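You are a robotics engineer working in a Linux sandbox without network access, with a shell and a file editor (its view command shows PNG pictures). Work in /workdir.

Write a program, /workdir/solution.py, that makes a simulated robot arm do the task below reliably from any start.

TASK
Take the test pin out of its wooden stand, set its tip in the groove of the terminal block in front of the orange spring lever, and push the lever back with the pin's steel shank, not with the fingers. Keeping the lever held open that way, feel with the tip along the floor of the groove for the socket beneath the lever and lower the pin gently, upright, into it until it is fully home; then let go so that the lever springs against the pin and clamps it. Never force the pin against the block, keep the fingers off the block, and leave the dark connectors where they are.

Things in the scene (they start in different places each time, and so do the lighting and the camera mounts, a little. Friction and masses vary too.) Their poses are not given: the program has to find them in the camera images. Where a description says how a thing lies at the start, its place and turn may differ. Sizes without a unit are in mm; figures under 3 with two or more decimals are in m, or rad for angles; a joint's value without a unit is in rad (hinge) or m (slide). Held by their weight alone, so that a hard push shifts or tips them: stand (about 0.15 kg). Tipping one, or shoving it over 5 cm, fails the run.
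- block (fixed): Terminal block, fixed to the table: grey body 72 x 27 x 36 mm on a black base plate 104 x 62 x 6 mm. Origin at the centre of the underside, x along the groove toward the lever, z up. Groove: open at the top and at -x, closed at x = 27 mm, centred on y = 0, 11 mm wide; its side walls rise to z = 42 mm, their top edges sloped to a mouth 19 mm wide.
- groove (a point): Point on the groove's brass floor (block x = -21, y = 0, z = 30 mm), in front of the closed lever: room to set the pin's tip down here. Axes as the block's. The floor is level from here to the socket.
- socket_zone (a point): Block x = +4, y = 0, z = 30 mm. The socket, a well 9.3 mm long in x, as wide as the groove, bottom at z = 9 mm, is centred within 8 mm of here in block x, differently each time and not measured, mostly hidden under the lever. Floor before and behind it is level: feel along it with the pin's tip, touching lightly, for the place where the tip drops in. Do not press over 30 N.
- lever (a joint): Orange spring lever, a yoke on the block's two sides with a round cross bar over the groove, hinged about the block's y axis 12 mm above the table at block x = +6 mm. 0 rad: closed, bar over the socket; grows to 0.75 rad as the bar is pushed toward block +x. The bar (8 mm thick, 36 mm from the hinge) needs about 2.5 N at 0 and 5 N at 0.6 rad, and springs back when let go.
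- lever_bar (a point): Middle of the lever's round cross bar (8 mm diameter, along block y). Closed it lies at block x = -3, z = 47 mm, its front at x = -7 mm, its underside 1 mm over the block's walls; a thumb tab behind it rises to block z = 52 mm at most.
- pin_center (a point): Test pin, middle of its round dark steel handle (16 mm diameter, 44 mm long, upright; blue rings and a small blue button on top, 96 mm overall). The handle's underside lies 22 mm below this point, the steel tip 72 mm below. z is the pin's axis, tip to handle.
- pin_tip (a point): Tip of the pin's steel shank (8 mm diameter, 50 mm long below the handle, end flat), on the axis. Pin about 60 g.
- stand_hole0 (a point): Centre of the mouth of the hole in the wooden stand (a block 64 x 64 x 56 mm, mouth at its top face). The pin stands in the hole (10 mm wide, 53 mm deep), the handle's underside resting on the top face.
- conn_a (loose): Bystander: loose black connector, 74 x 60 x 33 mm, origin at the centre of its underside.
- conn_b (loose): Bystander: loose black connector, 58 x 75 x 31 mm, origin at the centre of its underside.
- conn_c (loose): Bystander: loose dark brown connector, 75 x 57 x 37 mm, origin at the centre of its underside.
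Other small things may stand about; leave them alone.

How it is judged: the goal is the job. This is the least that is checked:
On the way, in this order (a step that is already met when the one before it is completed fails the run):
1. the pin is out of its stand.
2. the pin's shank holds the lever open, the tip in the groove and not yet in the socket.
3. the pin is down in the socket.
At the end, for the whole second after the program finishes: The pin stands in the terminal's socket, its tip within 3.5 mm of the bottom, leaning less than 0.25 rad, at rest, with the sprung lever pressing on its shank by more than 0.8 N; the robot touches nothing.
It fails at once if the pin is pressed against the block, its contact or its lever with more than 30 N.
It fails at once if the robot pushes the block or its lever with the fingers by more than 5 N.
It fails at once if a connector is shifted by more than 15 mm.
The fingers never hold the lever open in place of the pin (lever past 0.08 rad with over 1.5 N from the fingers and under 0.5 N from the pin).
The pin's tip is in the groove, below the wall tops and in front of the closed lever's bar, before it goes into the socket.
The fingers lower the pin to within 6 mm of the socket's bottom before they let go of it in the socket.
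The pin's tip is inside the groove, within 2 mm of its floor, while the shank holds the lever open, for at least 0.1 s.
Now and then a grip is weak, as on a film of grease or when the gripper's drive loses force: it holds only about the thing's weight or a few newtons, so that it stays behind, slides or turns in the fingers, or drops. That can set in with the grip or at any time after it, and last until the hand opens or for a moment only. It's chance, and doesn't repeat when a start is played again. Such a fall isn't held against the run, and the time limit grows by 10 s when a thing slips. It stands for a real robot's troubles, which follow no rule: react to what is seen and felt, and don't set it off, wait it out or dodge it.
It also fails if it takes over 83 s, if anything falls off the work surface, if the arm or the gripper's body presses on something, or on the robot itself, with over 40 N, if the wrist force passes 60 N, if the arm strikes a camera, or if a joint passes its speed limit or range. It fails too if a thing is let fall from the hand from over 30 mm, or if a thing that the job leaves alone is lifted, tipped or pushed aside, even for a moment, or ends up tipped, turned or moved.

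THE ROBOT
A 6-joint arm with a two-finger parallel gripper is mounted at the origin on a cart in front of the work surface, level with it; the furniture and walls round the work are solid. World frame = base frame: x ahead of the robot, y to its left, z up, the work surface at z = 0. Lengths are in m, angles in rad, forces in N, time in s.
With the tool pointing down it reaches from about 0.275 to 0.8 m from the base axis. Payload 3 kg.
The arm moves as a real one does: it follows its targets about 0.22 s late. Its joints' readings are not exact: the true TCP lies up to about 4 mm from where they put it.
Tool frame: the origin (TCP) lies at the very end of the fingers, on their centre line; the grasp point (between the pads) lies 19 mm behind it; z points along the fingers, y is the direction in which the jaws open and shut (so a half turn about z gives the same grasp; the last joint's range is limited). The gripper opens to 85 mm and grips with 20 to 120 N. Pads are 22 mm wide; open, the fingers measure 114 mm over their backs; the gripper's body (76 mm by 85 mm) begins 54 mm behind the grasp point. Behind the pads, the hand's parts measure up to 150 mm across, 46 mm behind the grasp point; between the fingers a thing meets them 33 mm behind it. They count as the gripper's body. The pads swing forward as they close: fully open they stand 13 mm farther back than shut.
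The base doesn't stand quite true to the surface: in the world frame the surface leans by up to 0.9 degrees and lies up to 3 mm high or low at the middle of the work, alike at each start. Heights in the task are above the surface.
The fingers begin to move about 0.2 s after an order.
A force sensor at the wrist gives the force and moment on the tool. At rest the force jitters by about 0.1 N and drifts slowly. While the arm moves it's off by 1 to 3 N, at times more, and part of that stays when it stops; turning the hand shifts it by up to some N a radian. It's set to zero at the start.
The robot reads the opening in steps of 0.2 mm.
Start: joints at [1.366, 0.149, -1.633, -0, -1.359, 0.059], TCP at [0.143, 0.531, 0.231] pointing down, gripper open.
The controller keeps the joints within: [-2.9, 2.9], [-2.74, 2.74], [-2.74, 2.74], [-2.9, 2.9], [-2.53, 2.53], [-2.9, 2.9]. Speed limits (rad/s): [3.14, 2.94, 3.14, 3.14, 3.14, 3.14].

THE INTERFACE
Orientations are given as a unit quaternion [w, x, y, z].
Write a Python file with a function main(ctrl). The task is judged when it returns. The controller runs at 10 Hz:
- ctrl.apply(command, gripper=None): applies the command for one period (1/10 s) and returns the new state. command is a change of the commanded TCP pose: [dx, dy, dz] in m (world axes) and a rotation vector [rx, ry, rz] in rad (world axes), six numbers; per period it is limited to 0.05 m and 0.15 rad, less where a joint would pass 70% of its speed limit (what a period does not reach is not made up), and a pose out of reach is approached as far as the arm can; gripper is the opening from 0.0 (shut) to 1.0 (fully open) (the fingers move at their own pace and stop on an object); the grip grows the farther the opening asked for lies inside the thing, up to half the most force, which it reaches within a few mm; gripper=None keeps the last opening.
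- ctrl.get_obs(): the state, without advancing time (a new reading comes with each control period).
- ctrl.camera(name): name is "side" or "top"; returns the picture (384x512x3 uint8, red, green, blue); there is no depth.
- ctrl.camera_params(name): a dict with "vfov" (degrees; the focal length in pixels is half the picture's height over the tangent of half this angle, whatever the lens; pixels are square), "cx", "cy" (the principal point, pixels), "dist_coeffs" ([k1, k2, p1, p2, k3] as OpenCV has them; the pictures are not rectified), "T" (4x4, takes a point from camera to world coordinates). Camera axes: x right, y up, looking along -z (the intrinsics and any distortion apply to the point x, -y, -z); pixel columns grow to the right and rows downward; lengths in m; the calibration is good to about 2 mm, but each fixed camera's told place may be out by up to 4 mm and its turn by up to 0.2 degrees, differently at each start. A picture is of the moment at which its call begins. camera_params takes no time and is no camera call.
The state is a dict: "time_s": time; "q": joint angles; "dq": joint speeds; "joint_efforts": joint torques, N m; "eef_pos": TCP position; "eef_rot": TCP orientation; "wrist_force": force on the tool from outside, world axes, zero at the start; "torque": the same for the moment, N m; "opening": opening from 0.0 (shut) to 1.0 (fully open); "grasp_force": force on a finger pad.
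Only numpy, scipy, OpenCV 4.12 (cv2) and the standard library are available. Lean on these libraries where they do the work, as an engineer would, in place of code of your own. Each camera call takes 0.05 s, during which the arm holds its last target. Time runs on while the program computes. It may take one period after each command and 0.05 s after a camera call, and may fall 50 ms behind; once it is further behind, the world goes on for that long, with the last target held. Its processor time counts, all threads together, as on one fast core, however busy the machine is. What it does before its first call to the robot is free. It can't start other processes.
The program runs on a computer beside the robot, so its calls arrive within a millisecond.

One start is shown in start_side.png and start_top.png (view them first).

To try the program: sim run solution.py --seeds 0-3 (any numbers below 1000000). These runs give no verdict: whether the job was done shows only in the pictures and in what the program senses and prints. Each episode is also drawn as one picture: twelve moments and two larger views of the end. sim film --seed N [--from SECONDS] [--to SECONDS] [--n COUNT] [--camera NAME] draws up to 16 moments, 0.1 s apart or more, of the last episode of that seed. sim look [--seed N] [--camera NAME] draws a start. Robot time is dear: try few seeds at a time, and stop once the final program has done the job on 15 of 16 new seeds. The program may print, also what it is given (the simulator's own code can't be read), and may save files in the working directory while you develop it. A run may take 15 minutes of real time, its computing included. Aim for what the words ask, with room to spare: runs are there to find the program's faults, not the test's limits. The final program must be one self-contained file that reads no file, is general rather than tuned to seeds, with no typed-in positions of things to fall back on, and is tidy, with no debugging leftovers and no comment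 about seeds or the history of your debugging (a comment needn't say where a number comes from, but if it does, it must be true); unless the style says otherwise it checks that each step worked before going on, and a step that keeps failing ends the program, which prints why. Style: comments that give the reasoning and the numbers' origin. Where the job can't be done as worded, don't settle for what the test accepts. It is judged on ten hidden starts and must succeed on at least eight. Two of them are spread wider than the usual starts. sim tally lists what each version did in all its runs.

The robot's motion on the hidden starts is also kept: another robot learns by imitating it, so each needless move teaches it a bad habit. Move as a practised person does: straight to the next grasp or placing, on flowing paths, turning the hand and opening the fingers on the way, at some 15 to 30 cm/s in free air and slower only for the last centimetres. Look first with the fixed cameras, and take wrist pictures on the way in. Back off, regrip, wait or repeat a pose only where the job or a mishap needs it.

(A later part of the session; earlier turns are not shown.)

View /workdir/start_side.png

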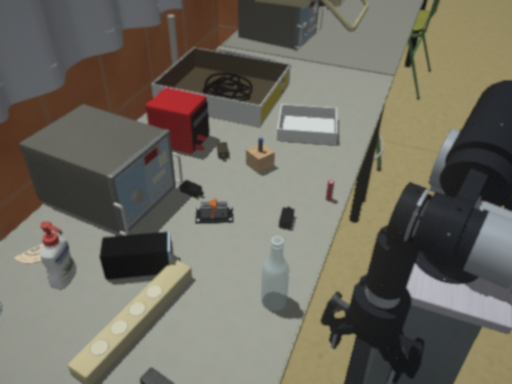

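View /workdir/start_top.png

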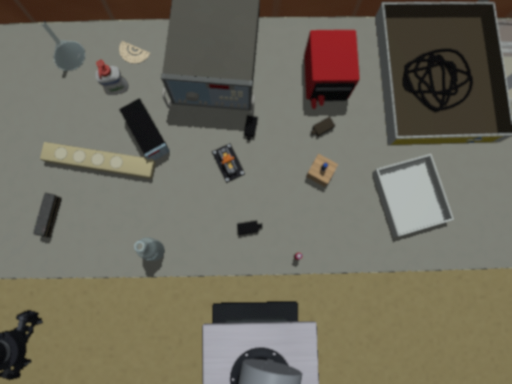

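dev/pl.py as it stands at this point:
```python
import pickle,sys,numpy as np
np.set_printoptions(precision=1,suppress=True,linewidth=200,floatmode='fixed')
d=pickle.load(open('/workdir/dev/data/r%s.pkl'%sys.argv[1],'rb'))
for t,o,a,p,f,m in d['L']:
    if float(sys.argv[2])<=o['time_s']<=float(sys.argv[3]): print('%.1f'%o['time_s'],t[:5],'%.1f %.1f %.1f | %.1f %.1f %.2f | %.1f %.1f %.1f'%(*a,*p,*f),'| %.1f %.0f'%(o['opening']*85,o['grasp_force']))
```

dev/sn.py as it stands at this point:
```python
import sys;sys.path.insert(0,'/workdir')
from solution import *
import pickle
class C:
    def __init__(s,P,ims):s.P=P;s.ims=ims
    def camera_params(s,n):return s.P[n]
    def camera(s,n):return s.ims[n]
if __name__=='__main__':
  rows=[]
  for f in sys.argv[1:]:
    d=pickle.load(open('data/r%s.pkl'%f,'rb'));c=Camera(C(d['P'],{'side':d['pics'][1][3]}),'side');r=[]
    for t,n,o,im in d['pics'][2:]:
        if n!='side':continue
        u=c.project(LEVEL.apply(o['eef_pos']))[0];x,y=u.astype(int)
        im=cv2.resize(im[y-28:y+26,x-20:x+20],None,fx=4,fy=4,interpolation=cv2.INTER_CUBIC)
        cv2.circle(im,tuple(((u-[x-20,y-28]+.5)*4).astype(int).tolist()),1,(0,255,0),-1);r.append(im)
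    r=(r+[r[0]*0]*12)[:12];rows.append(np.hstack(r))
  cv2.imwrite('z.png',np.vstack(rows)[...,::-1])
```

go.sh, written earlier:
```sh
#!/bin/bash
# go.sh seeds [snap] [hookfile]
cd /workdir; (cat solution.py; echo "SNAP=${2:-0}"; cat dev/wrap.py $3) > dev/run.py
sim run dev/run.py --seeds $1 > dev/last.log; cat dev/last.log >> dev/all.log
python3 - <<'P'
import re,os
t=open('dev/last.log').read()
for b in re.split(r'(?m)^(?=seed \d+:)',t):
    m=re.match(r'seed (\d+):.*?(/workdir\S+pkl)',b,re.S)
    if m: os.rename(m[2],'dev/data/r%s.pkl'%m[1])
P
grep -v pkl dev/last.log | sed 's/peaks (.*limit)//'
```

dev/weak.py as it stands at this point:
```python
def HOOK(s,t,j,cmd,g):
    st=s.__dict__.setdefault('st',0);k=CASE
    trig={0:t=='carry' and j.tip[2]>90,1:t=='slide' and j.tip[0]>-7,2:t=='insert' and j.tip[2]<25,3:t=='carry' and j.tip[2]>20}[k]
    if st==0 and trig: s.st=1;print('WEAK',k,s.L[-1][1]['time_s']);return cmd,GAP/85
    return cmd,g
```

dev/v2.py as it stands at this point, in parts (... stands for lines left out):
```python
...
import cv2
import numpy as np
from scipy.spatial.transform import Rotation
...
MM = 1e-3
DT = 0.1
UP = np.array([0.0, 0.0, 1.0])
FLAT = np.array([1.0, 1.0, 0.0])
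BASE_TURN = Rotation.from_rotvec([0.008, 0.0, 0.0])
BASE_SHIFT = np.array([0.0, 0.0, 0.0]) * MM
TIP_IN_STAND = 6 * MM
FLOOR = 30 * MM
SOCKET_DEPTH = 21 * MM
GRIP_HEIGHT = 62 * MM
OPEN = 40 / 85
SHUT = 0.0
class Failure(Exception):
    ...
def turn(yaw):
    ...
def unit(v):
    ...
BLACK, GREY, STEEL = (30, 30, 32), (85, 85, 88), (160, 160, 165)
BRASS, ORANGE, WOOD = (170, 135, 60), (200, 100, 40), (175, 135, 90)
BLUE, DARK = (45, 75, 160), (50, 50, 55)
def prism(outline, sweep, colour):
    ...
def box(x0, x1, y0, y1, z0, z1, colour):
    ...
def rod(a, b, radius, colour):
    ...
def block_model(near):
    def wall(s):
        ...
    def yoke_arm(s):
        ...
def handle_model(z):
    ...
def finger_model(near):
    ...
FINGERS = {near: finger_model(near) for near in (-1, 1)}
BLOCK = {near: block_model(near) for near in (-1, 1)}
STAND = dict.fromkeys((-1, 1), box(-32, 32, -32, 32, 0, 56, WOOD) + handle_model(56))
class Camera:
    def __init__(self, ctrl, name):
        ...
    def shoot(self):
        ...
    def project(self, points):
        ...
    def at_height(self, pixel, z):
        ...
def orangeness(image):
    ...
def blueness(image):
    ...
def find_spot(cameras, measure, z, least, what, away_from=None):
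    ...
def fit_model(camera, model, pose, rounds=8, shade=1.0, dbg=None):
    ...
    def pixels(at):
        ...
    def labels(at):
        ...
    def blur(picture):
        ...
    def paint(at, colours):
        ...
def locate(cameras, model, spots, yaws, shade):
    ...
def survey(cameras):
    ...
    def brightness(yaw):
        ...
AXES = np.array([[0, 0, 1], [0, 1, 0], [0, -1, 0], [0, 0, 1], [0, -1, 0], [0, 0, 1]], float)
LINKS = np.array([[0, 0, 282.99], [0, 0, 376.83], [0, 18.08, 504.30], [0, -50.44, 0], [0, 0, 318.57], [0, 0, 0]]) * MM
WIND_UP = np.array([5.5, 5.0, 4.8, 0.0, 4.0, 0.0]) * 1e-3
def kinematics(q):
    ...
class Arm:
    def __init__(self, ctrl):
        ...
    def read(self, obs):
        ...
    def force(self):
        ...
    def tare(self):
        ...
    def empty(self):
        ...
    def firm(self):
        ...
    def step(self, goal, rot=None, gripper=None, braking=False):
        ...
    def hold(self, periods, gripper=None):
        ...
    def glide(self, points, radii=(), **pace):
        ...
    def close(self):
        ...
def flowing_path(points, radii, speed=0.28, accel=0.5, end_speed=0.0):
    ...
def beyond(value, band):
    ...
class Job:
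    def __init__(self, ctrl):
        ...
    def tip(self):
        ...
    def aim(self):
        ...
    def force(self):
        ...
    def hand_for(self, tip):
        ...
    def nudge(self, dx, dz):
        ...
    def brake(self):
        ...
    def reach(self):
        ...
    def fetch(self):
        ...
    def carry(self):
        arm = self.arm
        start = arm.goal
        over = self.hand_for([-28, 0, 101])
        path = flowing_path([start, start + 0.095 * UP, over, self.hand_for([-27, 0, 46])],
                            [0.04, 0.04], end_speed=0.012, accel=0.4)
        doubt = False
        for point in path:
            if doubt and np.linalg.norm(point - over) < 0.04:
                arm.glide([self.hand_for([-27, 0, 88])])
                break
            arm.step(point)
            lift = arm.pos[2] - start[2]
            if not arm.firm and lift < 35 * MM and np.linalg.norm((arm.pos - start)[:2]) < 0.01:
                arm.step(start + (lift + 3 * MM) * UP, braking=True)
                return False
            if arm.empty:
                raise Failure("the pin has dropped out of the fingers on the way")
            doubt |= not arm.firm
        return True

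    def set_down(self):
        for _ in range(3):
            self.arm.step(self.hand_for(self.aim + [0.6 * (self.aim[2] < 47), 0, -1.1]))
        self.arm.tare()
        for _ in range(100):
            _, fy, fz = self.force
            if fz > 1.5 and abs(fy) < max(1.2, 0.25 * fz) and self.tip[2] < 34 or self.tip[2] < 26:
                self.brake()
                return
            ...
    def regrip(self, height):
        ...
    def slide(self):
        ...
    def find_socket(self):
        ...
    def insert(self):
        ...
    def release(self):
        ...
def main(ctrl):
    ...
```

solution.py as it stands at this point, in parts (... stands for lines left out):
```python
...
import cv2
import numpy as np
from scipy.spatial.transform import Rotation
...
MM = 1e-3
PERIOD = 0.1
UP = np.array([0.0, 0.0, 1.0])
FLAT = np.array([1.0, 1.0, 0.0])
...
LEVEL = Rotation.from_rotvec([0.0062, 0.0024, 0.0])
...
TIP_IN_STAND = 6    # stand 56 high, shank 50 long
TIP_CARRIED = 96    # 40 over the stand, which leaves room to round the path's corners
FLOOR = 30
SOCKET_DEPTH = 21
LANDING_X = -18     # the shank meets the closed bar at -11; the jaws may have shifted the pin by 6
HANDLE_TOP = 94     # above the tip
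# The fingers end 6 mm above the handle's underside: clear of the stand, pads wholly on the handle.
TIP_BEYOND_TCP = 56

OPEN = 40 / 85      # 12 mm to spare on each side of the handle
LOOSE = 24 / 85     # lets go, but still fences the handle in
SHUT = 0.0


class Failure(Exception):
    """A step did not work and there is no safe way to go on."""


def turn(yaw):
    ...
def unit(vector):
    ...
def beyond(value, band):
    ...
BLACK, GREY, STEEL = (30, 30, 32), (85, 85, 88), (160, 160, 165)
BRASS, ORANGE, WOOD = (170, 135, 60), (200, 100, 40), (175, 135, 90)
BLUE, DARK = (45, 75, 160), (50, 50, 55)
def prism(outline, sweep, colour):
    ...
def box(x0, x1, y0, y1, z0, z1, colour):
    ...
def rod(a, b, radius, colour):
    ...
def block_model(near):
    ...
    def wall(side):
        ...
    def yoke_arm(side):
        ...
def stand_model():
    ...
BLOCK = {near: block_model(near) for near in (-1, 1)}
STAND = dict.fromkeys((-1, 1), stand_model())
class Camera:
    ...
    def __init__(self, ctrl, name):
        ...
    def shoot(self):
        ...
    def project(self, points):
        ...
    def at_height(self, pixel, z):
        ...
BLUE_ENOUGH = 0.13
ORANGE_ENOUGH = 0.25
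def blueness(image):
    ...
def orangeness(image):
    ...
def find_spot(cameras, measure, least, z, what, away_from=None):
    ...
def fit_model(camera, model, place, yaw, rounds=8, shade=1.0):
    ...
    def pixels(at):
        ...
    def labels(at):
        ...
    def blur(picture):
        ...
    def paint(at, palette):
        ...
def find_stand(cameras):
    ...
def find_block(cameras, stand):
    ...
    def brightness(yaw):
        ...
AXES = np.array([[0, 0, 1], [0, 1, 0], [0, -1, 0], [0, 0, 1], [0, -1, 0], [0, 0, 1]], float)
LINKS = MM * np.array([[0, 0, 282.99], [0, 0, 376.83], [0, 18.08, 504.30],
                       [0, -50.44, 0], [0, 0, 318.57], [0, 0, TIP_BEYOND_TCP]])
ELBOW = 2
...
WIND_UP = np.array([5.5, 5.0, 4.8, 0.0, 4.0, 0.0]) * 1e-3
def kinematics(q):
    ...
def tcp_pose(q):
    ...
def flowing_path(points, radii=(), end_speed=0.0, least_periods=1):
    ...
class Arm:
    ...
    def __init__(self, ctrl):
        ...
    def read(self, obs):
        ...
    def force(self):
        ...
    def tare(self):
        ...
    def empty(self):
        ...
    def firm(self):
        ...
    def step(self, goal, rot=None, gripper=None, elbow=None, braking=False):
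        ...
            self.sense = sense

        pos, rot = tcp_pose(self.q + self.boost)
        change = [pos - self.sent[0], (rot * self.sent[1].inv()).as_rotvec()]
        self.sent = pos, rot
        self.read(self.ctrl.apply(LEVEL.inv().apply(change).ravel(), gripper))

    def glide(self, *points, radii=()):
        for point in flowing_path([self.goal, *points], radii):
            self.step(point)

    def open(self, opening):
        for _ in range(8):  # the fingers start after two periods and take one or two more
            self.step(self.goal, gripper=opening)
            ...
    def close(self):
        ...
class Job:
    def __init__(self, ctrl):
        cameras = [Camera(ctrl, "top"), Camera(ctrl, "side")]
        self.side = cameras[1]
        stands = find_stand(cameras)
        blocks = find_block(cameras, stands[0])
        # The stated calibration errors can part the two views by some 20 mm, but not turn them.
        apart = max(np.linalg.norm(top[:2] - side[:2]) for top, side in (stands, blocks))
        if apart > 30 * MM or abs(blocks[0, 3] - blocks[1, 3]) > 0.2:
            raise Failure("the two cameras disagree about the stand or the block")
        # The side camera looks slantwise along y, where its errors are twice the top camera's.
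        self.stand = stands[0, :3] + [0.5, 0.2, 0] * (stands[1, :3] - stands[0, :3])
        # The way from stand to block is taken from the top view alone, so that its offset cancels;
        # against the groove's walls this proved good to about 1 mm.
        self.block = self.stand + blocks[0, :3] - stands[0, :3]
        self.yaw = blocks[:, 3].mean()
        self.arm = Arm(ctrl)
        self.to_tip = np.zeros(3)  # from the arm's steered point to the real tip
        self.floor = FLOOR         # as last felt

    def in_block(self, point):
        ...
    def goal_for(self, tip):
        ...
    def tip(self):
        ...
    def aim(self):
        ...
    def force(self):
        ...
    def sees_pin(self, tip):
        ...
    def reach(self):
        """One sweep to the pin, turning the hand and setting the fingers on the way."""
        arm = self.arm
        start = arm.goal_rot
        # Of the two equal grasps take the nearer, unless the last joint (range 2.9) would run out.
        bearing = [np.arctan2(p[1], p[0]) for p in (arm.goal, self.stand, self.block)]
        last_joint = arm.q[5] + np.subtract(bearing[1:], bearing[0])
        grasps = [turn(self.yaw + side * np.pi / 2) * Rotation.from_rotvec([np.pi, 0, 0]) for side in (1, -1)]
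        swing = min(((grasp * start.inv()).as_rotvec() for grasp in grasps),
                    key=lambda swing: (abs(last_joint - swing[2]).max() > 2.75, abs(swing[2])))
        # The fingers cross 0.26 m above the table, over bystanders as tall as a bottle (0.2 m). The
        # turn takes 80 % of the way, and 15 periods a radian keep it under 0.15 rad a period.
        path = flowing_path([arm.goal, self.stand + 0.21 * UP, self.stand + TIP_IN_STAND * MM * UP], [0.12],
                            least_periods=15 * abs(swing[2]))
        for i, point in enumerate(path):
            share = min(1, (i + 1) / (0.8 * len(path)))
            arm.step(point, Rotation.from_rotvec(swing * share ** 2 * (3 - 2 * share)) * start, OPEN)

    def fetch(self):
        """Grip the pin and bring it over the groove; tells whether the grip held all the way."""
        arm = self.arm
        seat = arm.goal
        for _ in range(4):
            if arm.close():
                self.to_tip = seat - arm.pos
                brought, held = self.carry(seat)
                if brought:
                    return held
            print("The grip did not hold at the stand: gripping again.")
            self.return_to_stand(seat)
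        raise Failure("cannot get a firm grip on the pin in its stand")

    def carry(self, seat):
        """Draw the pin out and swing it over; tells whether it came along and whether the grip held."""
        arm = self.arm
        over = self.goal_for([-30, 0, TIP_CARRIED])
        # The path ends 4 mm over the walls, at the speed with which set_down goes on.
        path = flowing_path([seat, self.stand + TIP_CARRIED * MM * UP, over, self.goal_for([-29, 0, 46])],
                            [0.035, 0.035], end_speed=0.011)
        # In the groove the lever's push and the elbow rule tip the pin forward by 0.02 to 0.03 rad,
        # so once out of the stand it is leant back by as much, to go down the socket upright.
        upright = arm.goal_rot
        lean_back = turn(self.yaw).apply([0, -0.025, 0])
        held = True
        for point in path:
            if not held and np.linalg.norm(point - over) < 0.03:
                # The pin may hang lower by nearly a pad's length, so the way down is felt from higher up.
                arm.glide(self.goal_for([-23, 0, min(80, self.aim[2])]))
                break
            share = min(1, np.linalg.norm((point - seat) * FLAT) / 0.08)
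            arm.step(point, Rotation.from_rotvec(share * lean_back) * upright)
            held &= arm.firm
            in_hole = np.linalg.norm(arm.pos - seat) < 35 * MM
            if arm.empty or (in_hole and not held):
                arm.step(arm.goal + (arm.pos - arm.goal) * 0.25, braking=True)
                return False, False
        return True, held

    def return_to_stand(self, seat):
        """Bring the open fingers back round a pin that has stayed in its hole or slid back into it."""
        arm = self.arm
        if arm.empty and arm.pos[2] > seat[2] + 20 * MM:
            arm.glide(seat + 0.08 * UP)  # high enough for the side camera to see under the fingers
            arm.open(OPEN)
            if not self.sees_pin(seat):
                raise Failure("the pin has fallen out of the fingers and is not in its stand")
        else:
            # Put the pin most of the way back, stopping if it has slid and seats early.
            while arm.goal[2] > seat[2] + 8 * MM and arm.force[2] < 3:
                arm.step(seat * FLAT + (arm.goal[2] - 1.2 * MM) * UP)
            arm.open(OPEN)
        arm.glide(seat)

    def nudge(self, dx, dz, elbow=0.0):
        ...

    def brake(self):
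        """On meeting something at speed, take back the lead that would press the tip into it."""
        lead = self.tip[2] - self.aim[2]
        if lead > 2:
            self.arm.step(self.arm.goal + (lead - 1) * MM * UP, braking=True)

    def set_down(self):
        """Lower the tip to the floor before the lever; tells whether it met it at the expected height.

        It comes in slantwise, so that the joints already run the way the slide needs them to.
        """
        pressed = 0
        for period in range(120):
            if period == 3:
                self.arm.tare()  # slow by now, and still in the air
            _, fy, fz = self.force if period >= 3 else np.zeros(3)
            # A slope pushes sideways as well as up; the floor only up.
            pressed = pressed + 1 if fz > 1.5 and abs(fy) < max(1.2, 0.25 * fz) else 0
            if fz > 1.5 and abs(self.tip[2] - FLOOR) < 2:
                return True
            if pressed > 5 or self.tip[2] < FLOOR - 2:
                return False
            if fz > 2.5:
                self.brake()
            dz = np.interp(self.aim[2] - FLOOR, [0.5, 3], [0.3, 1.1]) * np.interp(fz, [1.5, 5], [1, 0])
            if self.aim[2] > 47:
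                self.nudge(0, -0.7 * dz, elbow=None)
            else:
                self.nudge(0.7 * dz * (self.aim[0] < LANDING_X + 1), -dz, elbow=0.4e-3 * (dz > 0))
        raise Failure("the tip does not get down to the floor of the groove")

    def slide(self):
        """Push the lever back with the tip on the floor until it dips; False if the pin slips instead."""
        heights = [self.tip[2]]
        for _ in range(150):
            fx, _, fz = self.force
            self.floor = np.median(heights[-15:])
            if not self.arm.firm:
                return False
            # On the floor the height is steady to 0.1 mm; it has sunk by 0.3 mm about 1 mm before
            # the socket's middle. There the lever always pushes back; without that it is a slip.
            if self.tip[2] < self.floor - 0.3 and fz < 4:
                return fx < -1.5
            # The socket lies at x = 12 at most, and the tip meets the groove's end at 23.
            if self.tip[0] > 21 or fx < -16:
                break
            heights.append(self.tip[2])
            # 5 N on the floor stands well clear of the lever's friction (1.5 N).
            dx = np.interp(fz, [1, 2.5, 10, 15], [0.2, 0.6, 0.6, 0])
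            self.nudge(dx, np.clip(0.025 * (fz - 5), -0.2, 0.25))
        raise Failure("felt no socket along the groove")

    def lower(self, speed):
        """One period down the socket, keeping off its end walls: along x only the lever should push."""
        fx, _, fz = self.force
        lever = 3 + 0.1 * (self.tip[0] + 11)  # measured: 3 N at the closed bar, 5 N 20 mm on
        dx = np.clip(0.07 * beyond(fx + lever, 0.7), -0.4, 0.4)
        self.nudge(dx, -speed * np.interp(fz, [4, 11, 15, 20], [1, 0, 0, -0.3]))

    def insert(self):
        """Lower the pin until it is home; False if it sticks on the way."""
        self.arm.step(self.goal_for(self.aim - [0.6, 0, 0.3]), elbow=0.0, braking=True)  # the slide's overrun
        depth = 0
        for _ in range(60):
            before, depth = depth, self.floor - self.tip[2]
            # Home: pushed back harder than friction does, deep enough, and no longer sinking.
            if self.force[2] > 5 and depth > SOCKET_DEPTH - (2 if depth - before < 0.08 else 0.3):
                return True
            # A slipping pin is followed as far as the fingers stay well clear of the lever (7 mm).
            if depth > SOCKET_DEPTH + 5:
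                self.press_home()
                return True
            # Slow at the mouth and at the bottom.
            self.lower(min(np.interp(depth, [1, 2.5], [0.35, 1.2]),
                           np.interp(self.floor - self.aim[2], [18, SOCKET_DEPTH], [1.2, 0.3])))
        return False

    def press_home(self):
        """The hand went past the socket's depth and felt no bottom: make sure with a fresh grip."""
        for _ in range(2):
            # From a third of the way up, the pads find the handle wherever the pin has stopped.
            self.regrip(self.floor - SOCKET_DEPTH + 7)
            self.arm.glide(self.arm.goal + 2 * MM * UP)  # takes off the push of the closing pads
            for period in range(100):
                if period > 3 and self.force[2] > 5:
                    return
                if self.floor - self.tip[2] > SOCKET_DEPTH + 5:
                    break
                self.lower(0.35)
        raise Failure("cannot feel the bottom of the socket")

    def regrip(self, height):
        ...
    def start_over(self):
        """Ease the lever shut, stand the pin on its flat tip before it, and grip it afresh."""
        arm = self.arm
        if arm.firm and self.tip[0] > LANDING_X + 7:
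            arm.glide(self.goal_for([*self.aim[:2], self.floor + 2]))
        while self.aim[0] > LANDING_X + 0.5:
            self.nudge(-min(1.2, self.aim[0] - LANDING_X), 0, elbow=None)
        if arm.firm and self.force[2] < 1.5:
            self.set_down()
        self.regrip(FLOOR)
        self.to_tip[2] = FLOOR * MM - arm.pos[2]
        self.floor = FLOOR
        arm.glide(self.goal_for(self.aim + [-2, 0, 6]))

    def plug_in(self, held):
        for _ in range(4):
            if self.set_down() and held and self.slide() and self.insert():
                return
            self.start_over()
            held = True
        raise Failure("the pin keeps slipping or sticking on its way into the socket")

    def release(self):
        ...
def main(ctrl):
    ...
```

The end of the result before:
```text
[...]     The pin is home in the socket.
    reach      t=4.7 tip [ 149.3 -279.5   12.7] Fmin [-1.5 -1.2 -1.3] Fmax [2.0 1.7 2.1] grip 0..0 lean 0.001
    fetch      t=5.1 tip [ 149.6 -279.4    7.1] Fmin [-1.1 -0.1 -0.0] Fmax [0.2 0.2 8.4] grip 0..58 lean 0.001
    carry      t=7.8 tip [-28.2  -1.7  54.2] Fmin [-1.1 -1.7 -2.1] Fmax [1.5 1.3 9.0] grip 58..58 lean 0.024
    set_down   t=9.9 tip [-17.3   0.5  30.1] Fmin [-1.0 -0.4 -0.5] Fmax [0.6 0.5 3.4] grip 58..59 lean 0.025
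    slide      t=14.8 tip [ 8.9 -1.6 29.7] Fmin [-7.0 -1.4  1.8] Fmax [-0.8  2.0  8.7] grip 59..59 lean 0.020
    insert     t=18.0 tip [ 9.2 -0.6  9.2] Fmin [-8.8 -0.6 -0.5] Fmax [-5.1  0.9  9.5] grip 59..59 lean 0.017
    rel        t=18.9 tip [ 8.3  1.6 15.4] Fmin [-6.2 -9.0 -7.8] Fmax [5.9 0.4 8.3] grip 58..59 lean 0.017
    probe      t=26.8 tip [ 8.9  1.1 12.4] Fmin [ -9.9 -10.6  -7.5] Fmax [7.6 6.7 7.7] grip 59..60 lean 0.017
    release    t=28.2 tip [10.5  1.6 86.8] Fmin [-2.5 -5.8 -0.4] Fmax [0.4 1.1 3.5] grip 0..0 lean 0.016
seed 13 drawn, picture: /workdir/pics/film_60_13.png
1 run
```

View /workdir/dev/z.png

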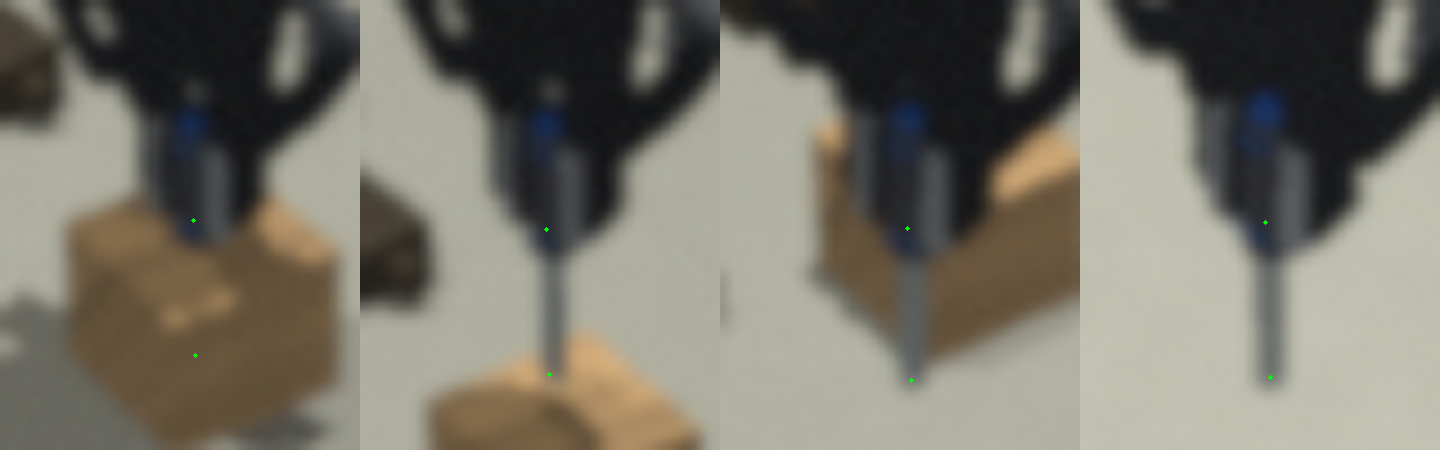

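```bash
cd /workdir; python3 - <<'E'
s=open('solution.py').read()
def rep(a,b):
    global s
    assert s.count(a)==1,a
    s=s.replace(a,b)
rep("def lower(self, speed):","def lower(self, speed, sweep=0.0):")
rep("self.nudge(dx, -speed * np.interp(fz, [4, 11, 15, 20], [1, 0, 0, -0.3]))",
    "# A tight socket drags with up to 8 N; the push stops at 13 N, far below the 30 N allowed.\n        self.nudge(dx + sweep, -speed * np.interp(fz, [4, 13, 16, 20], [1, 0, 0, -0.3]))")
rep("        depth = 0\n","        depth = caught = 0\n")
rep('''            # Slow at the mouth and at the bottom.
            self.lower(min(np.interp(depth, [1, 2.5], [0.35, 1.2]),
                           np.interp(self.floor - self.aim[2], [18, SOCKET_DEPTH], [1.2, 0.3])))
''','''            if depth < 3 and self.force[2] > 5:
                # Resting on the socket's lip: press no harder, but feel back and forth for the opening.
                caught += 1
                self.lower(0, sweep=-0.2 if (caught + 6) % 24 < 12 else 0.2)
            else:  # slow at the mouth and at the bottom
                self.lower(min(np.interp(depth, [1, 2.5], [0.35, 1.2]),
                               np.interp(self.floor - self.aim[2], [18, SOCKET_DEPTH], [1.2, 0.3])))
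''')
rep("for _ in range(60):\n            before","for _ in range(80):\n            before")
rep("self.nudge(dx, np.clip(0.025 * (fz - 5), -0.2, 0.25))","self.nudge(dx, np.clip(0.025 * (fz - 5), -0.2, 0.25), elbow=ELBOW_CREEP)")
rep("elbow=0.4e-3 * (dz > 0)","elbow=ELBOW_CREEP * (dz > 0)")
rep("ELBOW = 2\n","ELBOW = 2\nELBOW_CREEP = 0.4e-3  # rad a period: just enough to keep that joint sliding\n")
open('solution.py','w').write(s)
w=open('dev/weak.py').read()
w=w.replace("    return cmd,g\n","    if st and k==3:\n        s.st+=1\n        if st==3: return cmd,0.\n    return cmd,g\n")
open('dev/weak.py','w').write(w)
E
for c in "2 16.2 13" "3 16.5 16" "1 16.25 17"; do set -- $c; (echo "CASE=$1;GAP=$2"; cat dev/weak.py) > dev/h.py; dev/go.sh $3 0 dev/h.py | grep -v -e reach -e printed -e drawn; done
```

```text
seed 13: ran (20.28 s, 0.13 s of it while the program computed)
  : {'wrist_N': 9.64, 'joint_speed': 0.2}
    WEAK 2 15.7333
    The pin is home in the socket.
    fetch      t=4.8 tip [ 149.6 -280.0    7.1] Fmin [-1.2 -0.1 -0.2] Fmax [0.1 0.5 7.7] grip 0..58 lean 0.001
    carry      t=7.3 tip [-27.9  -1.9  54.4] Fmin [-1.1 -1.1 -1.7] Fmax [2.3 1.5 8.4] grip 58..58 lean 0.024
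    set_down   t=9.7 tip [-16.9   0.3  30.1] Fmin [-0.5 -0.7 -0.5] Fmax [0.5 0.6 3.2] grip 58..58 lean 0.023
    slide      t=14.4 tip [ 8.8 -0.8 29.7] Fmin [-6.7 -2.0  2.2] Fmax [-0.8  1.5  9.3] grip 59..59 lean 0.021
    insert     t=17.4 tip [10.4 -0.9  9.2] Fmin [-7.5 -4.1  0.0] Fmax [-2.1  1.6  6.9] grip 4..5 lean 0.016
    release    t=18.8 tip [10.3 -1.0 83.3] Fmin [-5.8 -0.2 -0.7] Fmax [0.7 1.7 8.5] grip 0..0 lean 0.018
1 run
seed 16: ran (9.7 s, 0.15 s of it while the program computed)
  : {'wrist_N': 8.88, 'joint_speed': 0.24}
    WEAK 3 5.85
    The grip did not hold at the stand: gripping again.
    Stopped: the pin has fallen out of the fingers and is not in its stand.
    fetch      t=5.3 tip [  35.9 -264.5    7.2] Fmin [-1.3 -0.4 -0.3] Fmax [0.1 0.7 8.6] grip 0..58 lean 0.001
    carry      t=6.5 tip [  12.5 -160.1  100.3] Fmin [-1.5 -1.9 -1.9] Fmax [1.2 1.1 9.1] grip 0..0 lean 0.027
    return_to_stand t=8.2 tip [  35.6 -263.9   85.4] Fmin [-1.0 -1.1 -0.9] Fmax [0.7 1.0 0.7] grip 0..0 lean 0.025
1 run
seed 17: ran (27.22 s, 0.07 s of it while the program computed)
  : {'wrist_N': 36.26, 'joint_speed': 0.32}
    The grip did not hold at the stand: gripping again.
    WEAK 1 12.8667
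    The pin is not held properly: gripping again.
    The pin is home in the socket.
    fetch      t=4.3 tip [137.1 209.3   7.1] Fmin [-1.4 -0.1 -0.4] Fmax [ 0.0  0.5 10.7] grip 0..58 lean 0.001
    carry      t=4.7 tip [136.1 209.2  16.7] Fmin [-1.3 -0.6 -1.3] Fmax [ 0.1  0.5 10.6] grip 2..2 lean 0.002
    return_to_stand t=5.9 tip [136.4 208.9   9.4] Fmin [-4.4 -0.2 -0.8] Fmax [ 0.3  4.4 36.0] grip 0..0 lean 0.000
    fetch      t=6.3 tip [136.4 208.9   5.8] Fmin [-0.4 -0.0  0.2] Fmax [0.3 0.3 8.5] grip 0..58 lean 0.000
    carry      t=8.6 tip [-27.4   1.9  54.5] Fmin [-1.3 -1.2 -2.5] Fmax [1.3 2.7 8.8] grip 58..58 lean 0.024
    set_down   t=10.7 tip [-17.2   0.1  30.0] Fmin [-0.9 -1.3 -0.8] Fmax [0.2 0.5 3.1] grip 58..58 lean 0.024
    slide      t=13.2 tip [-4.7  1.1 29.8] Fmin [-5.0 -2.8  4.9] Fmax [-0.8  0.0  7.7] grip 4..4 lean 0.021
    start_over t=14.5 tip [-14.9  -1.2  30.3] Fmin [-3.5 -0.9  0.4] Fmax [ 0.9 -0.0  3.2] grip 0..1 lean 0.024
    regrip     t=15.2 tip [-17.4  -1.1  30.4] Fmin [ 0.1 -0.7  0.7] Fmax [ 0.5 -0.3  4.0] grip 0..59 lean 0.024
    start_over t=15.5 tip [-18.4  -0.8  32.4] Fmin [ 0.2 -2.1 -0.4] Fmax [ 0.5 -0.9  0.6] grip 59..59 lean 0.023
    set_down   t=16.6 tip [-16.1  -1.0  30.1] Fmin [-0.5 -0.5 -0.2] Fmax [0.3 0.4 2.8] grip 59..59 lean 0.022
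    slide      t=21.7 tip [10.9 -0.8 29.7] Fmin [-6.6 -2.7  2.4] Fmax [-0.7  1.5  7.3] grip 59..59 lean 0.021
    insert     t=24.4 tip [13.0 -2.2  9.1] Fmin [-6.6 -1.6  0.4] Fmax [-4.7  1.8  5.7] grip 59..59 lean 0.022
    release    t=25.8 tip [14.4 -2.4 83.1] Fmin [-8.2 -1.2 -0.3] Fmax [0.9 1.8 8.1] grip 0..0 lean 0.022
1 run
```

```bash
cd /workdir/dev; python3 pl.py 17 4.2 6.4; python3 pl.py 16 5.5 7; cd ..; sim film --seed 16 --from 5.8 --to 9.5 --n 12
```

```text
4.3 fetch 136.6 209.1 6.0 | 137.1 209.3 7.14 | -1.4 0.5 10.7 | 14.5 58
4.4 carry 136.1 209.0 7.0 | 136.6 209.1 6.01 | -1.3 0.5 10.6 | 14.5 58
4.5 carry 136.1 209.0 13.4 | 136.6 209.2 5.93 | 0.1 -0.1 0.5 | 14.5 58
4.6 carry 136.1 209.0 24.1 | 135.5 209.6 8.20 | -0.1 -0.6 -1.3 | 15.7 4
4.7 carry 136.0 209.1 20.2 | 136.1 209.2 16.68 | -0.2 -0.0 -0.5 | 15.9 2
4.8 retur 136.1 209.0 19.0 | 138.2 208.4 22.42 | 0.1 0.0 -0.1 | 13.9 59
4.9 retur 136.1 209.0 17.8 | 138.3 208.4 22.54 | -0.1 -0.1 -0.8 | 13.9 59
5.0 retur 136.1 209.0 16.6 | 138.2 208.4 22.33 | 0.1 0.2 -0.6 | 13.9 59
5.1 retur 136.1 209.0 15.4 | 137.7 208.6 20.06 | 0.3 -0.2 -0.3 | 13.9 59
5.2 retur 136.1 209.0 14.2 | 137.6 208.3 19.28 | -0.4 3.6 34.2 | 13.9 63
5.3 retur 136.1 209.0 14.2 | 137.6 208.3 19.25 | -3.4 4.2 35.5 | 13.9 63
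5.4 retur 136.1 209.0 14.2 | 137.7 208.3 19.25 | -4.4 4.4 36.0 | 13.9 63
5.5 retur 136.1 209.0 14.2 | 138.0 208.1 17.75 | 0.3 -0.0 0.8 | 27.0 0
5.6 retur 136.1 209.0 12.4 | 137.3 208.5 16.45 | -0.4 0.1 0.4 | 39.7 0
5.7 retur 136.1 209.0 8.3 | 136.8 208.7 14.97 | -0.4 0.2 0.2 | 39.9 0
5.8 retur 136.1 209.0 5.7 | 136.7 208.7 12.48 | 0.1 0.6 -0.2 | 39.9 0
5.9 retur 136.1 209.0 4.9 | 136.4 208.9 9.45 | 0.0 -0.0 0.3 | 39.9 0
6.0 fetch 136.1 209.0 4.9 | 136.1 209.0 7.13 | 0.3 -0.0 0.7 | 39.9 0
6.1 fetch 136.1 209.0 4.9 | 136.1 209.0 6.04 | -0.1 0.3 0.6 | 39.9 0
6.2 fetch 136.1 209.0 4.9 | 136.2 209.0 5.73 | -0.1 0.2 0.2 | 26.8 0
6.3 fetch 136.1 209.0 4.9 | 136.4 208.9 5.76 | -0.4 0.2 8.5 | 14.5 58
6.4 carry 136.4 209.3 7.3 | 136.6 209.2 5.97 | -0.2 0.3 8.8 | 14.5 59
5.5 carry 35.6 -264.5 13.5 | 35.8 -264.5 5.97 | -0.8 1.0 9.0 | 14.5 59
5.7 carry 35.6 -264.5 24.4 | 34.8 -264.3 7.47 | -0.6 -0.1 -1.9 | 14.5 58
5.8 carry 35.6 -264.5 39.7 | 35.0 -264.5 16.92 | -0.4 0.1 -0.6 | 14.5 58
5.8 carry 35.6 -264.5 59.3 | 37.3 -265.1 31.25 | -0.1 0.1 -1.3 | 14.5 58
6.0 carry 34.3 -259.0 82.3 | 37.7 -264.5 46.67 | -1.5 0.3 -1.7 | 14.5 58
6.0 carry 28.6 -236.4 94.6 | 37.0 -261.1 64.19 | -0.2 -0.2 -1.0 | 14.5 58
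6.2 carry 22.0 -209.6 95.1 | 36.4 -251.5 82.23 | -0.9 -1.5 1.2 | 16.4 0
6.2 carry 15.4 -182.9 95.2 | 33.0 -233.9 93.01 | 0.4 -1.5 1.3 | 16.4 0
6.3 carry 8.7 -156.1 95.3 | 24.6 -210.6 97.02 | -0.4 -0.4 0.8 | 16.4 0
6.5 carry 2.1 -129.4 95.4 | 18.5 -185.3 99.06 | 1.2 -1.9 0.8 | 3.2 0
6.5 carry 6.2 -143.4 96.3 | 12.5 -160.1 100.31 | -0.8 0.9 -0.1 | 0.0 0
6.7 retur 6.7 -145.5 96.1 | 9.5 -147.3 100.98 | 0.1 0.9 -0.6 | 0.0 0
6.8 retur 8.3 -152.0 95.5 | 9.9 -146.4 100.66 | 0.0 -0.1 -0.6 | 0.0 0
6.8 retur 10.9 -162.7 94.5 | 9.9 -147.9 99.85 | 0.2 0.1 0.3 | 0.0 0
7.0 retur 14.6 -177.8 93.1 | 8.7 -154.4 96.16 | -0.2 -0.1 0.7 | 0.0 0
picture: /workdir/pics/part_1_16.png
```

View /workdir/pics/part_1_16.png

```bash
cd /workdir/dev; python3 - <<'E'
from sn import *
d=pickle.load(open('data/r16.pkl','rb'))
cv2.imwrite('z.png',np.hstack([cv2.resize(d['pics'][k][3][90:250,200:400],None,fx=4,fy=4,interpolation=cv2.INTER_CUBIC) for k in(-2,-1)])[...,::-1])
E
```

View /workdir/dev/z.png

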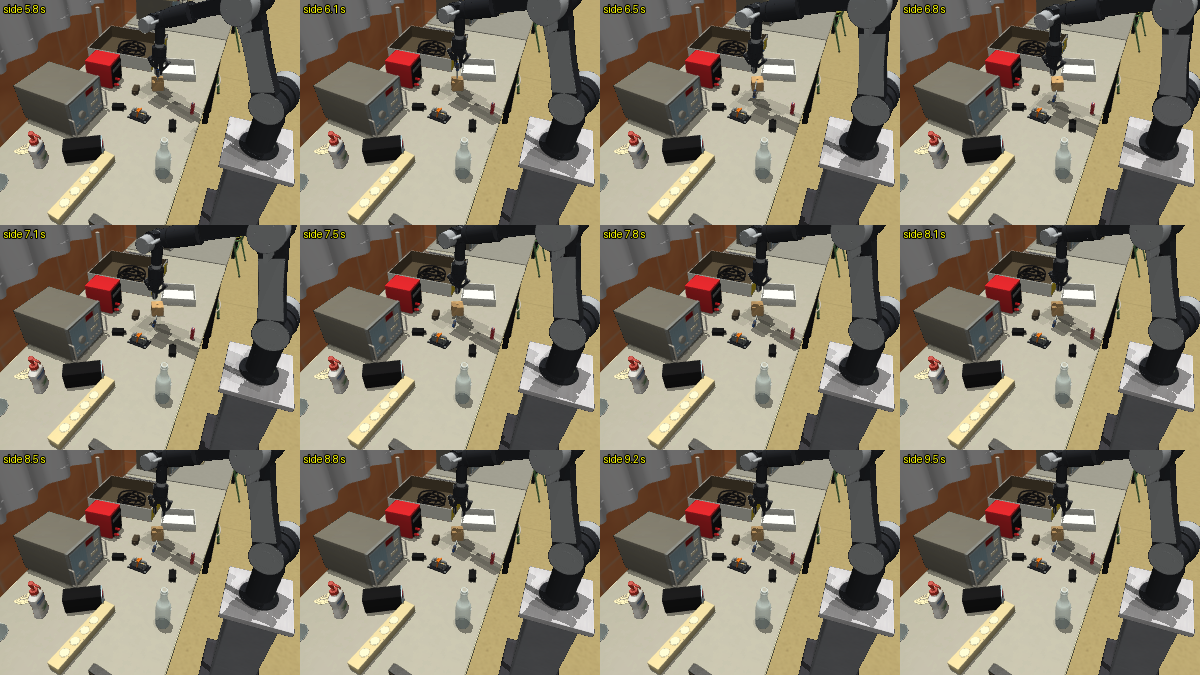

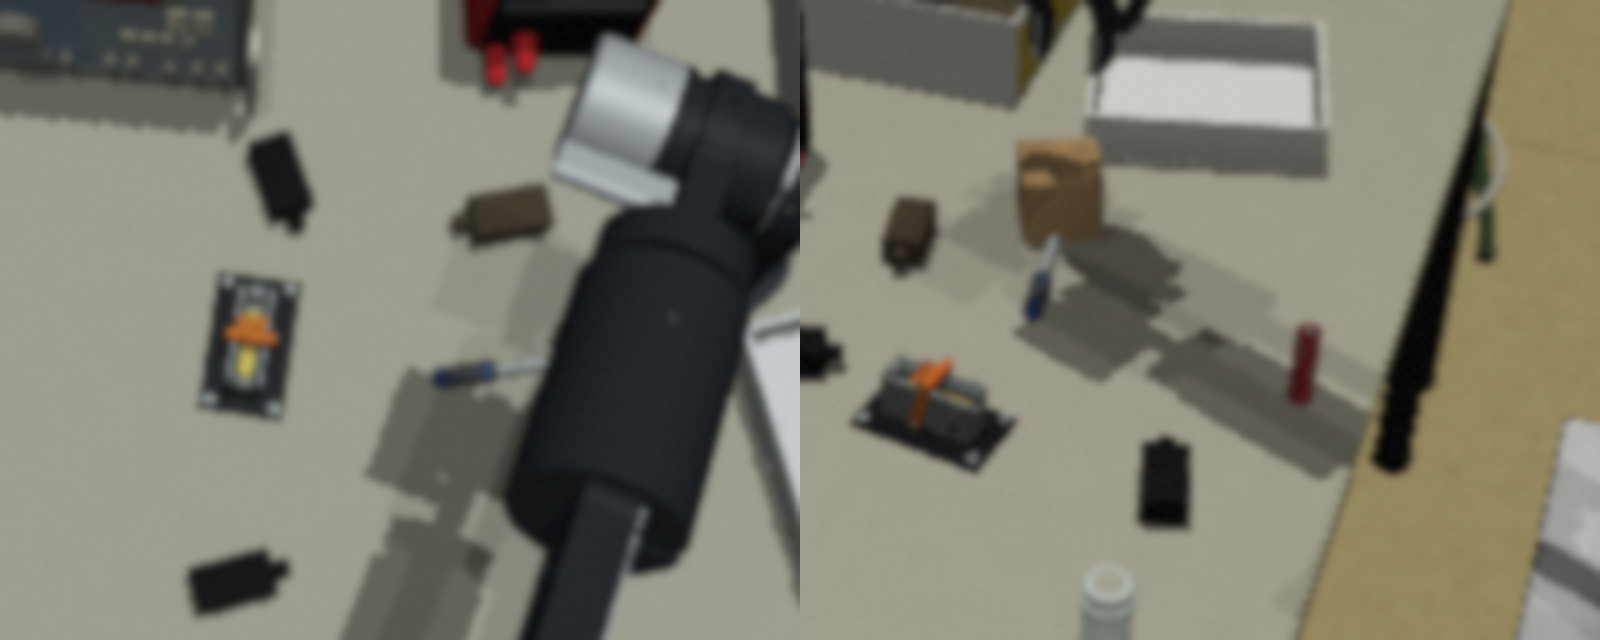

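```bash
cd /workdir; python3 - <<'E'
s=open('solution.py').read()
def rep(a,b):
    global s
    assert s.count(a)==1,a
    s=s.replace(a,b)
rep("SHUT = 0.0\n","LIGHT = 15.6 / 85   # gives about 8 N: carries the pin, but lets it slide when it meets something\nSHUT = 0.0\n")
rep('''        self.to_tip = np.zeros(3)''','''        self.upright = None        # the hand's orientation at the stand
        self.to_tip = np.zeros(3)''')
rep("* start, OPEN)\n","* start, OPEN)\n        self.upright = arm.goal_rot\n")
rep("        upright = arm.goal_rot\n        lean_back","        lean_back")
rep("lean_back) * upright)","lean_back) * self.upright)")
rep('''            in_hole = np.linalg.norm(arm.pos - seat) < 35 * MM
''','''            in_hole = np.linalg.norm(point - seat) < 45 * MM
''')
rep("* 0.25, braking=True)","* 0.25, gripper=None if arm.empty else LIGHT,\n                         braking=True)")
a=s.index("        if arm.empty and arm.pos[2] > seat[2]");b=s.index("    def nudge")
s=s[:a]+'''        if arm.empty:
            # From this high the side camera sees under the fingers.
            arm.glide(seat + 0.08 * UP)
            arm.step(arm.goal, self.upright)
            arm.open(OPEN)
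            if not self.sees_pin(seat):
                raise Failure("the pin has fallen out of the fingers and is not in its stand")
            arm.glide(seat)
        else:
            # A pin that has slid seats early; the grip is light by now, so that does no harm.
            arm.glide(seat)
            arm.open(LOOSE)

'''+s[b:]
rep('''            print("The grip did not hold at the stand: gripping again.")
''','''            print("The grip did not hold: back to the stand.")
''')
rep('''    def glide(self, *points, radii=()):
        for point in flowing_path([self.goal, *points], radii):''','''    def glide(self, goal):
        for point in flowing_path([self.goal, goal]):''')
rep('''                self.nudge(0, -0.7 * dz, elbow=None)
''','''                # Only after a slip: the tip may touch at any height, and hard if the grip is back.
                self.nudge(0, -dz * (0.5 if self.arm.firm else 1), elbow=None)
''')
rep('''    def set_down(self):''','''    def set_down(self, held):''')
rep('''            if self.aim[2] > 47:
                # Only after a slip: the tip may touch at any height, and hard if the grip is back.
                self.nudge(0, -dz * (0.5 if self.arm.firm else 1), elbow=None)
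''','''            if not held and self.arm.firm:
                dz = min(dz, 0.5)  # after a slip the tip may touch at any height, and the grip won't yield
            if self.aim[2] > 47:
                self.nudge(0, -dz, elbow=None)
''')
rep("            self.set_down()\n","            self.set_down(held=False)\n")
rep("if self.set_down() and held","if self.set_down(held) and held")
a=s.index("        depth = caught = 0");b=s.index("            if depth < 3 and")
s=s[:a]+'''        depth = caught = 0
        held = True
        for _ in range(80):
            before, depth = depth, self.floor - self.tip[2]
            held &= self.arm.firm
            # Home: pushed back at the socket's full depth, or brought to a stop within 2 mm of it.
            stopped = depth - before < 0.08 and depth > SOCKET_DEPTH - 2
            home = self.force[2] > 5 and (stopped or (held and depth > SOCKET_DEPTH - 0.3))
            # A slipping pin is followed as far as the fingers stay well clear of the lever (7 mm).
            if home or depth > SOCKET_DEPTH + 5:
                if not (home and held):
                    self.press_home()
                return True
'''+s[b:]
a=s.index('        """The hand went past');b=s.index('        raise Failure("cannot feel the bottom')
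s=s[:a]+'''        """After a slip the hand's depth says little about the pin's: make sure with a fresh grip."""
        for _ in range(2):
            # From a third of the way up, the pads find the handle wherever the pin has stopped.
            self.regrip(self.floor - SOCKET_DEPTH + 7)
            heights = [self.tip[2]]
            while len(heights) < 100 and self.floor - heights[-1] < SOCKET_DEPTH + 5:
                self.lower(0.3)
                heights.append(self.tip[2])
                if len(heights) > 5 and self.force[2] > 9 and heights[-4] - heights[-1] < 0.15:
                    return
'''+s[b:]
open('solution.py','w').write(s)
E
cat > dev/h4.py <<'E'
# momentary loss: pin stays in the stand during the first lift, grip returns
def HOOK(s,t,j,cmd,g):
    n=s.n=s.__dict__.get('n',0)+(t=='carry')
    if t=='carry' and n==1: g=16.8/85
    if t=='carry' and n==BACK: g=0.
    return cmd,g
def POST(s,o):
    if HIDE and s.n<9 and o['opening']>10/85 and s.n>0: o=dict(o,grasp_force=58.)
    return o
E
cat > dev/h5.py <<'E'
# pin hangs 12 mm low after a momentary weak reading
_c=Job.carry
def cy(self,seat):
    self.arm.open(LOOSE);self.arm.glide(seat+.012*UP);self.arm.close();return _c(self,seat+.012*UP)
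Job.carry=cy
def POST(s,o):
    if s.job.tip[2]>90 and s.L[-1][0]=='carry': o=dict(o,grasp_force=5.)
    return o
E
F="grep -v -e reach -e printed -e drawn"
(echo "BACK=3;HIDE=0"; cat dev/h4.py) > dev/h.py; dev/go.sh 18 0 dev/h.py | $F
(echo "BACK=6;HIDE=1"; cat dev/h4.py) > dev/h.py; dev/go.sh 19 0 dev/h.py | $F
dev/go.sh 20 0 dev/h5.py | $F
(echo "CASE=2;GAP=16.6"; cat dev/weak.py) > dev/h.py; dev/go.sh 21 0 dev/h.py | $F
```

```text
seed 18: ran (20.02 s, 0.07 s of it while the program computed)
  : {'wrist_N': 16.95, 'joint_speed': 0.29}
    The grip did not hold: back to the stand.
    The pin is home in the socket.
    fetch      t=5.0 tip [ -99.6 -308.9    7.1] Fmin [-0.9 -0.5 -0.3] Fmax [-0.1  0.4  7.3] grip 0..58 lean 0.001
    carry      t=5.4 tip [-100.0 -308.9   17.1] Fmin [-0.6 -0.4 -1.3] Fmax [-0.3  1.1  7.7] grip 0..0 lean 0.002
    return_to_stand t=6.2 tip [ -98.7 -309.6    8.1] Fmin [-3.6 -1.4 -0.9] Fmax [ 0.2  0.3 17.0] grip 0..0 lean 0.003
    fetch      t=6.5 tip [ -99.8 -309.0    5.8] Fmin [-0.2 -0.3 -0.2] Fmax [0.0 0.0 6.9] grip 0..59 lean 0.001
    carry      t=9.0 tip [-29.9  -1.2  54.0] Fmin [-1.3 -1.6 -2.1] Fmax [1.2 1.1 6.1] grip 58..58 lean 0.023
    set_down   t=11.5 tip [-16.5   1.1  30.0] Fmin [-1.2 -0.3 -0.6] Fmax [0.3 2.2 3.2] grip 58..59 lean 0.023
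    slide      t=14.3 tip [-1.8  0.7 29.7] Fmin [-5.8 -0.5  1.2] Fmax [-1.9  2.3  8.7] grip 59..59 lean 0.020
    insert     t=17.2 tip [-0.2  3.3  9.0] Fmin [-5.7 -2.1 -0.0] Fmax [-4.3  3.0  6.3] grip 59..59 lean 0.010
    release    t=18.6 tip [-0.5  2.7 82.7] Fmin [-7.3 -1.4 -0.3] Fmax [0.5 0.7 9.1] grip 0..0 lean 0.009
1 run
seed 19: ran (22.82 s, 0.12 s of it while the program computed)
  : {'wrist_N': 14.06, 'joint_speed': 0.23}
    The grip did not hold: back to the stand.
    The pin is home in the socket.
    fetch      t=5.1 tip [ 131.4 -249.9    7.2] Fmin [-2.0 -0.1 -0.4] Fmax [ 0.1  0.2 11.0] grip 0..58 lean 0.001
    carry      t=6.0 tip [ 119.7 -223.1   91.9] Fmin [-1.6 -1.0 -1.7] Fmax [ 0.7  1.2 11.4] grip 0..0 lean 0.020
    return_to_stand t=8.5 tip [ 130.9 -249.6   10.8] Fmin [-0.9 -0.4 -0.8] Fmax [0.8 1.2 0.5] grip 0..0 lean 0.001
    fetch      t=8.9 tip [ 131.2 -249.5    5.8] Fmin [-1.8  0.1 -0.1] Fmax [0.2 0.3 8.5] grip 0..58 lean 0.001
    carry      t=11.3 tip [-27.9  -1.7  54.6] Fmin [-1.5 -1.3 -1.9] Fmax [0.7 1.0 8.7] grip 58..58 lean 0.024
    set_down   t=13.4 tip [-17.4   0.3  30.0] Fmin [-0.9 -0.3 -1.0] Fmax [0.4 0.5 3.0] grip 58..59 lean 0.025
    slide      t=17.1 tip [ 1.6 -1.2 29.6] Fmin [-5.9 -0.3  1.2] Fmax [-1.3  2.0  7.7] grip 59..59 lean 0.019
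    insert     t=20.0 tip [3.1 1.2 9.0] Fmin [-8.3 -2.5  0.5] Fmax [-4.0  1.0  7.9] grip 59..60 lean 0.015
    release    t=21.4 tip [ 3.7  0.2 82.6] Fmin [-9.5 -1.4 -0.9] Fmax [ 0.6  0.6 11.4] grip 0..0 lean 0.017
1 run
seed 20: ran (34.88 s, 0.13 s of it while the program computed)
  : {'wrist_N': 17.48, 'joint_speed': 0.3}
    The grip did not hold: back to the stand.
    The pin is not held properly: gripping again.
    The pin is home in the socket.
    fetch      t=4.9 tip [ -21.5 -269.2    7.2] Fmin [-0.3  0.1 -0.3] Fmax [ 0.3  0.9 11.2] grip 0..58 lean 0.001
    cy         t=5.9 tip [ -21.4 -269.6   18.0] Fmin [-0.9 -0.2 -0.0] Fmax [ 0.1  1.2 11.0] grip 0..58 lean 0.001
    carry      t=6.3 tip [ -22.2 -269.4   27.4] Fmin [-0.8 -0.3 -0.6] Fmax [0.2 0.2 0.2] grip 28..28 lean 0.001
    return_to_stand t=7.3 tip [ -21.1 -269.6    6.6] Fmin [-4.6 -0.7 -0.9] Fmax [-0.3  0.6 17.3] grip 0..0 lean 0.001
    fetch      t=7.6 tip [ -21.9 -269.3    5.6] Fmin [-0.1 -0.2  0.2] Fmax [0.2 0.1 8.4] grip 0..59 lean 0.001
    cy         t=8.6 tip [ -21.0 -269.7   18.5] Fmin [-0.4 -0.1 -0.3] Fmax [0.0 0.5 7.8] grip 0..58 lean 0.002
    carry      t=10.9 tip [-23.6  -4.7  82.5] Fmin [-1.2 -2.5 -2.0] Fmax [0.4 0.5 1.0] grip 58..58 lean 0.025
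    set_down   t=19.4 tip [-18.0  -1.0  42.2] Fmin [-3.0 -3.5 -0.8] Fmax [ 0.4  0.3 13.0] grip 58..60 lean 0.026
    regrip     t=20.4 tip [-19.4  -1.8  30.4] Fmin [-3.0 -0.2  0.2] Fmax [ 0.6  0.3 13.2] grip 0..59 lean 0.024
    start_over t=20.7 tip [-19.7  -1.8  31.6] Fmin [-0.4 -0.6 -0.2] Fmax [ 0.4 -0.2  6.4] grip 59..59 lean 0.024
    set_down   t=21.9 tip [-16.4  -2.0  30.1] Fmin [-0.9 -3.5 -0.3] Fmax [0.1 1.1 3.6] grip 59..59 lean 0.024
    slide      t=26.1 tip [ 4.7 -2.3 29.6] Fmin [-5.4 -0.6  0.6] Fmax [-1.2  2.3  9.4] grip 59..59 lean 0.017
    insert     t=32.0 tip [ 3.5 -1.8  9.1] Fmin [-8.5 -5.4  0.4] Fmax [-2.5  2.0 13.5] grip 59..59 lean 0.008
    release    t=33.4 tip [ 4.3 -3.3 82.0] Fmin [-5.2 -0.7 -0.3] Fmax [ 0.4  1.9 15.7] grip 0..0 lean 0.006
1 run
seed 21: ran (26.48 s, 0.13 s of it while the program computed)
  : {'wrist_N': 16.19, 'joint_speed': 0.18}
    WEAK 2 14.2333
    The pin is not held properly: gripping again.
    The pin is not held properly: gripping again.
    The pin is home in the socket.
    fetch      t=4.4 tip [-145.4  296.1    7.2] Fmin [-0.2 -0.1  0.0] Fmax [0.6 0.3 7.1] grip 0..58 lean 0.001
    carry      t=6.9 tip [-29.3   0.8  54.5] Fmin [-2.2 -1.0 -2.4] Fmax [2.4 3.0 8.1] grip 58..58 lean 0.025
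    set_down   t=9.0 tip [-17.4   0.3  30.1] Fmin [-0.8 -0.7 -1.5] Fmax [0.3 0.6 3.1] grip 58..59 lean 0.025
    slide      t=13.1 tip [ 5.3  0.4 29.8] Fmin [-5.1 -1.0  1.7] Fmax [-1.0  0.0  8.6] grip 59..59 lean 0.023
    insert     t=16.6 tip [7.5 0.7 8.3] Fmin [-6.3 -0.8  1.6] Fmax [-3.1  0.1 11.2] grip 2..5 lean 0.015
    regrip     t=17.6 tip [ 6.5 -0.0 17.2] Fmin [-4.9 -1.0 -0.0] Fmax [-0.8  0.0 12.2] grip 0..58 lean 0.013
    press_home t=21.8 tip [6.7 0.1 3.8] Fmin [-6.0 -0.7  0.7] Fmax [-3.8 -0.1  4.0] grip 19..19 lean 0.008
    regrip     t=22.9 tip [ 6.3 -0.0 16.9] Fmin [-5.6 -1.1 -0.1] Fmax [-0.8 -0.1  6.1] grip 0..58 lean 0.008
    press_home t=23.6 tip [ 7.2  0.1 16.8] Fmin [-7.7 -0.7  3.0] Fmax [-3.7 -0.1 15.5] grip 58..60 lean 0.009
    release    t=25.0 tip [ 6.6 -0.0 90.0] Fmin [-7.8 -1.1  0.2] Fmax [ 0.6  0.3 15.5] grip 0..0 lean 0.007
1 run
```

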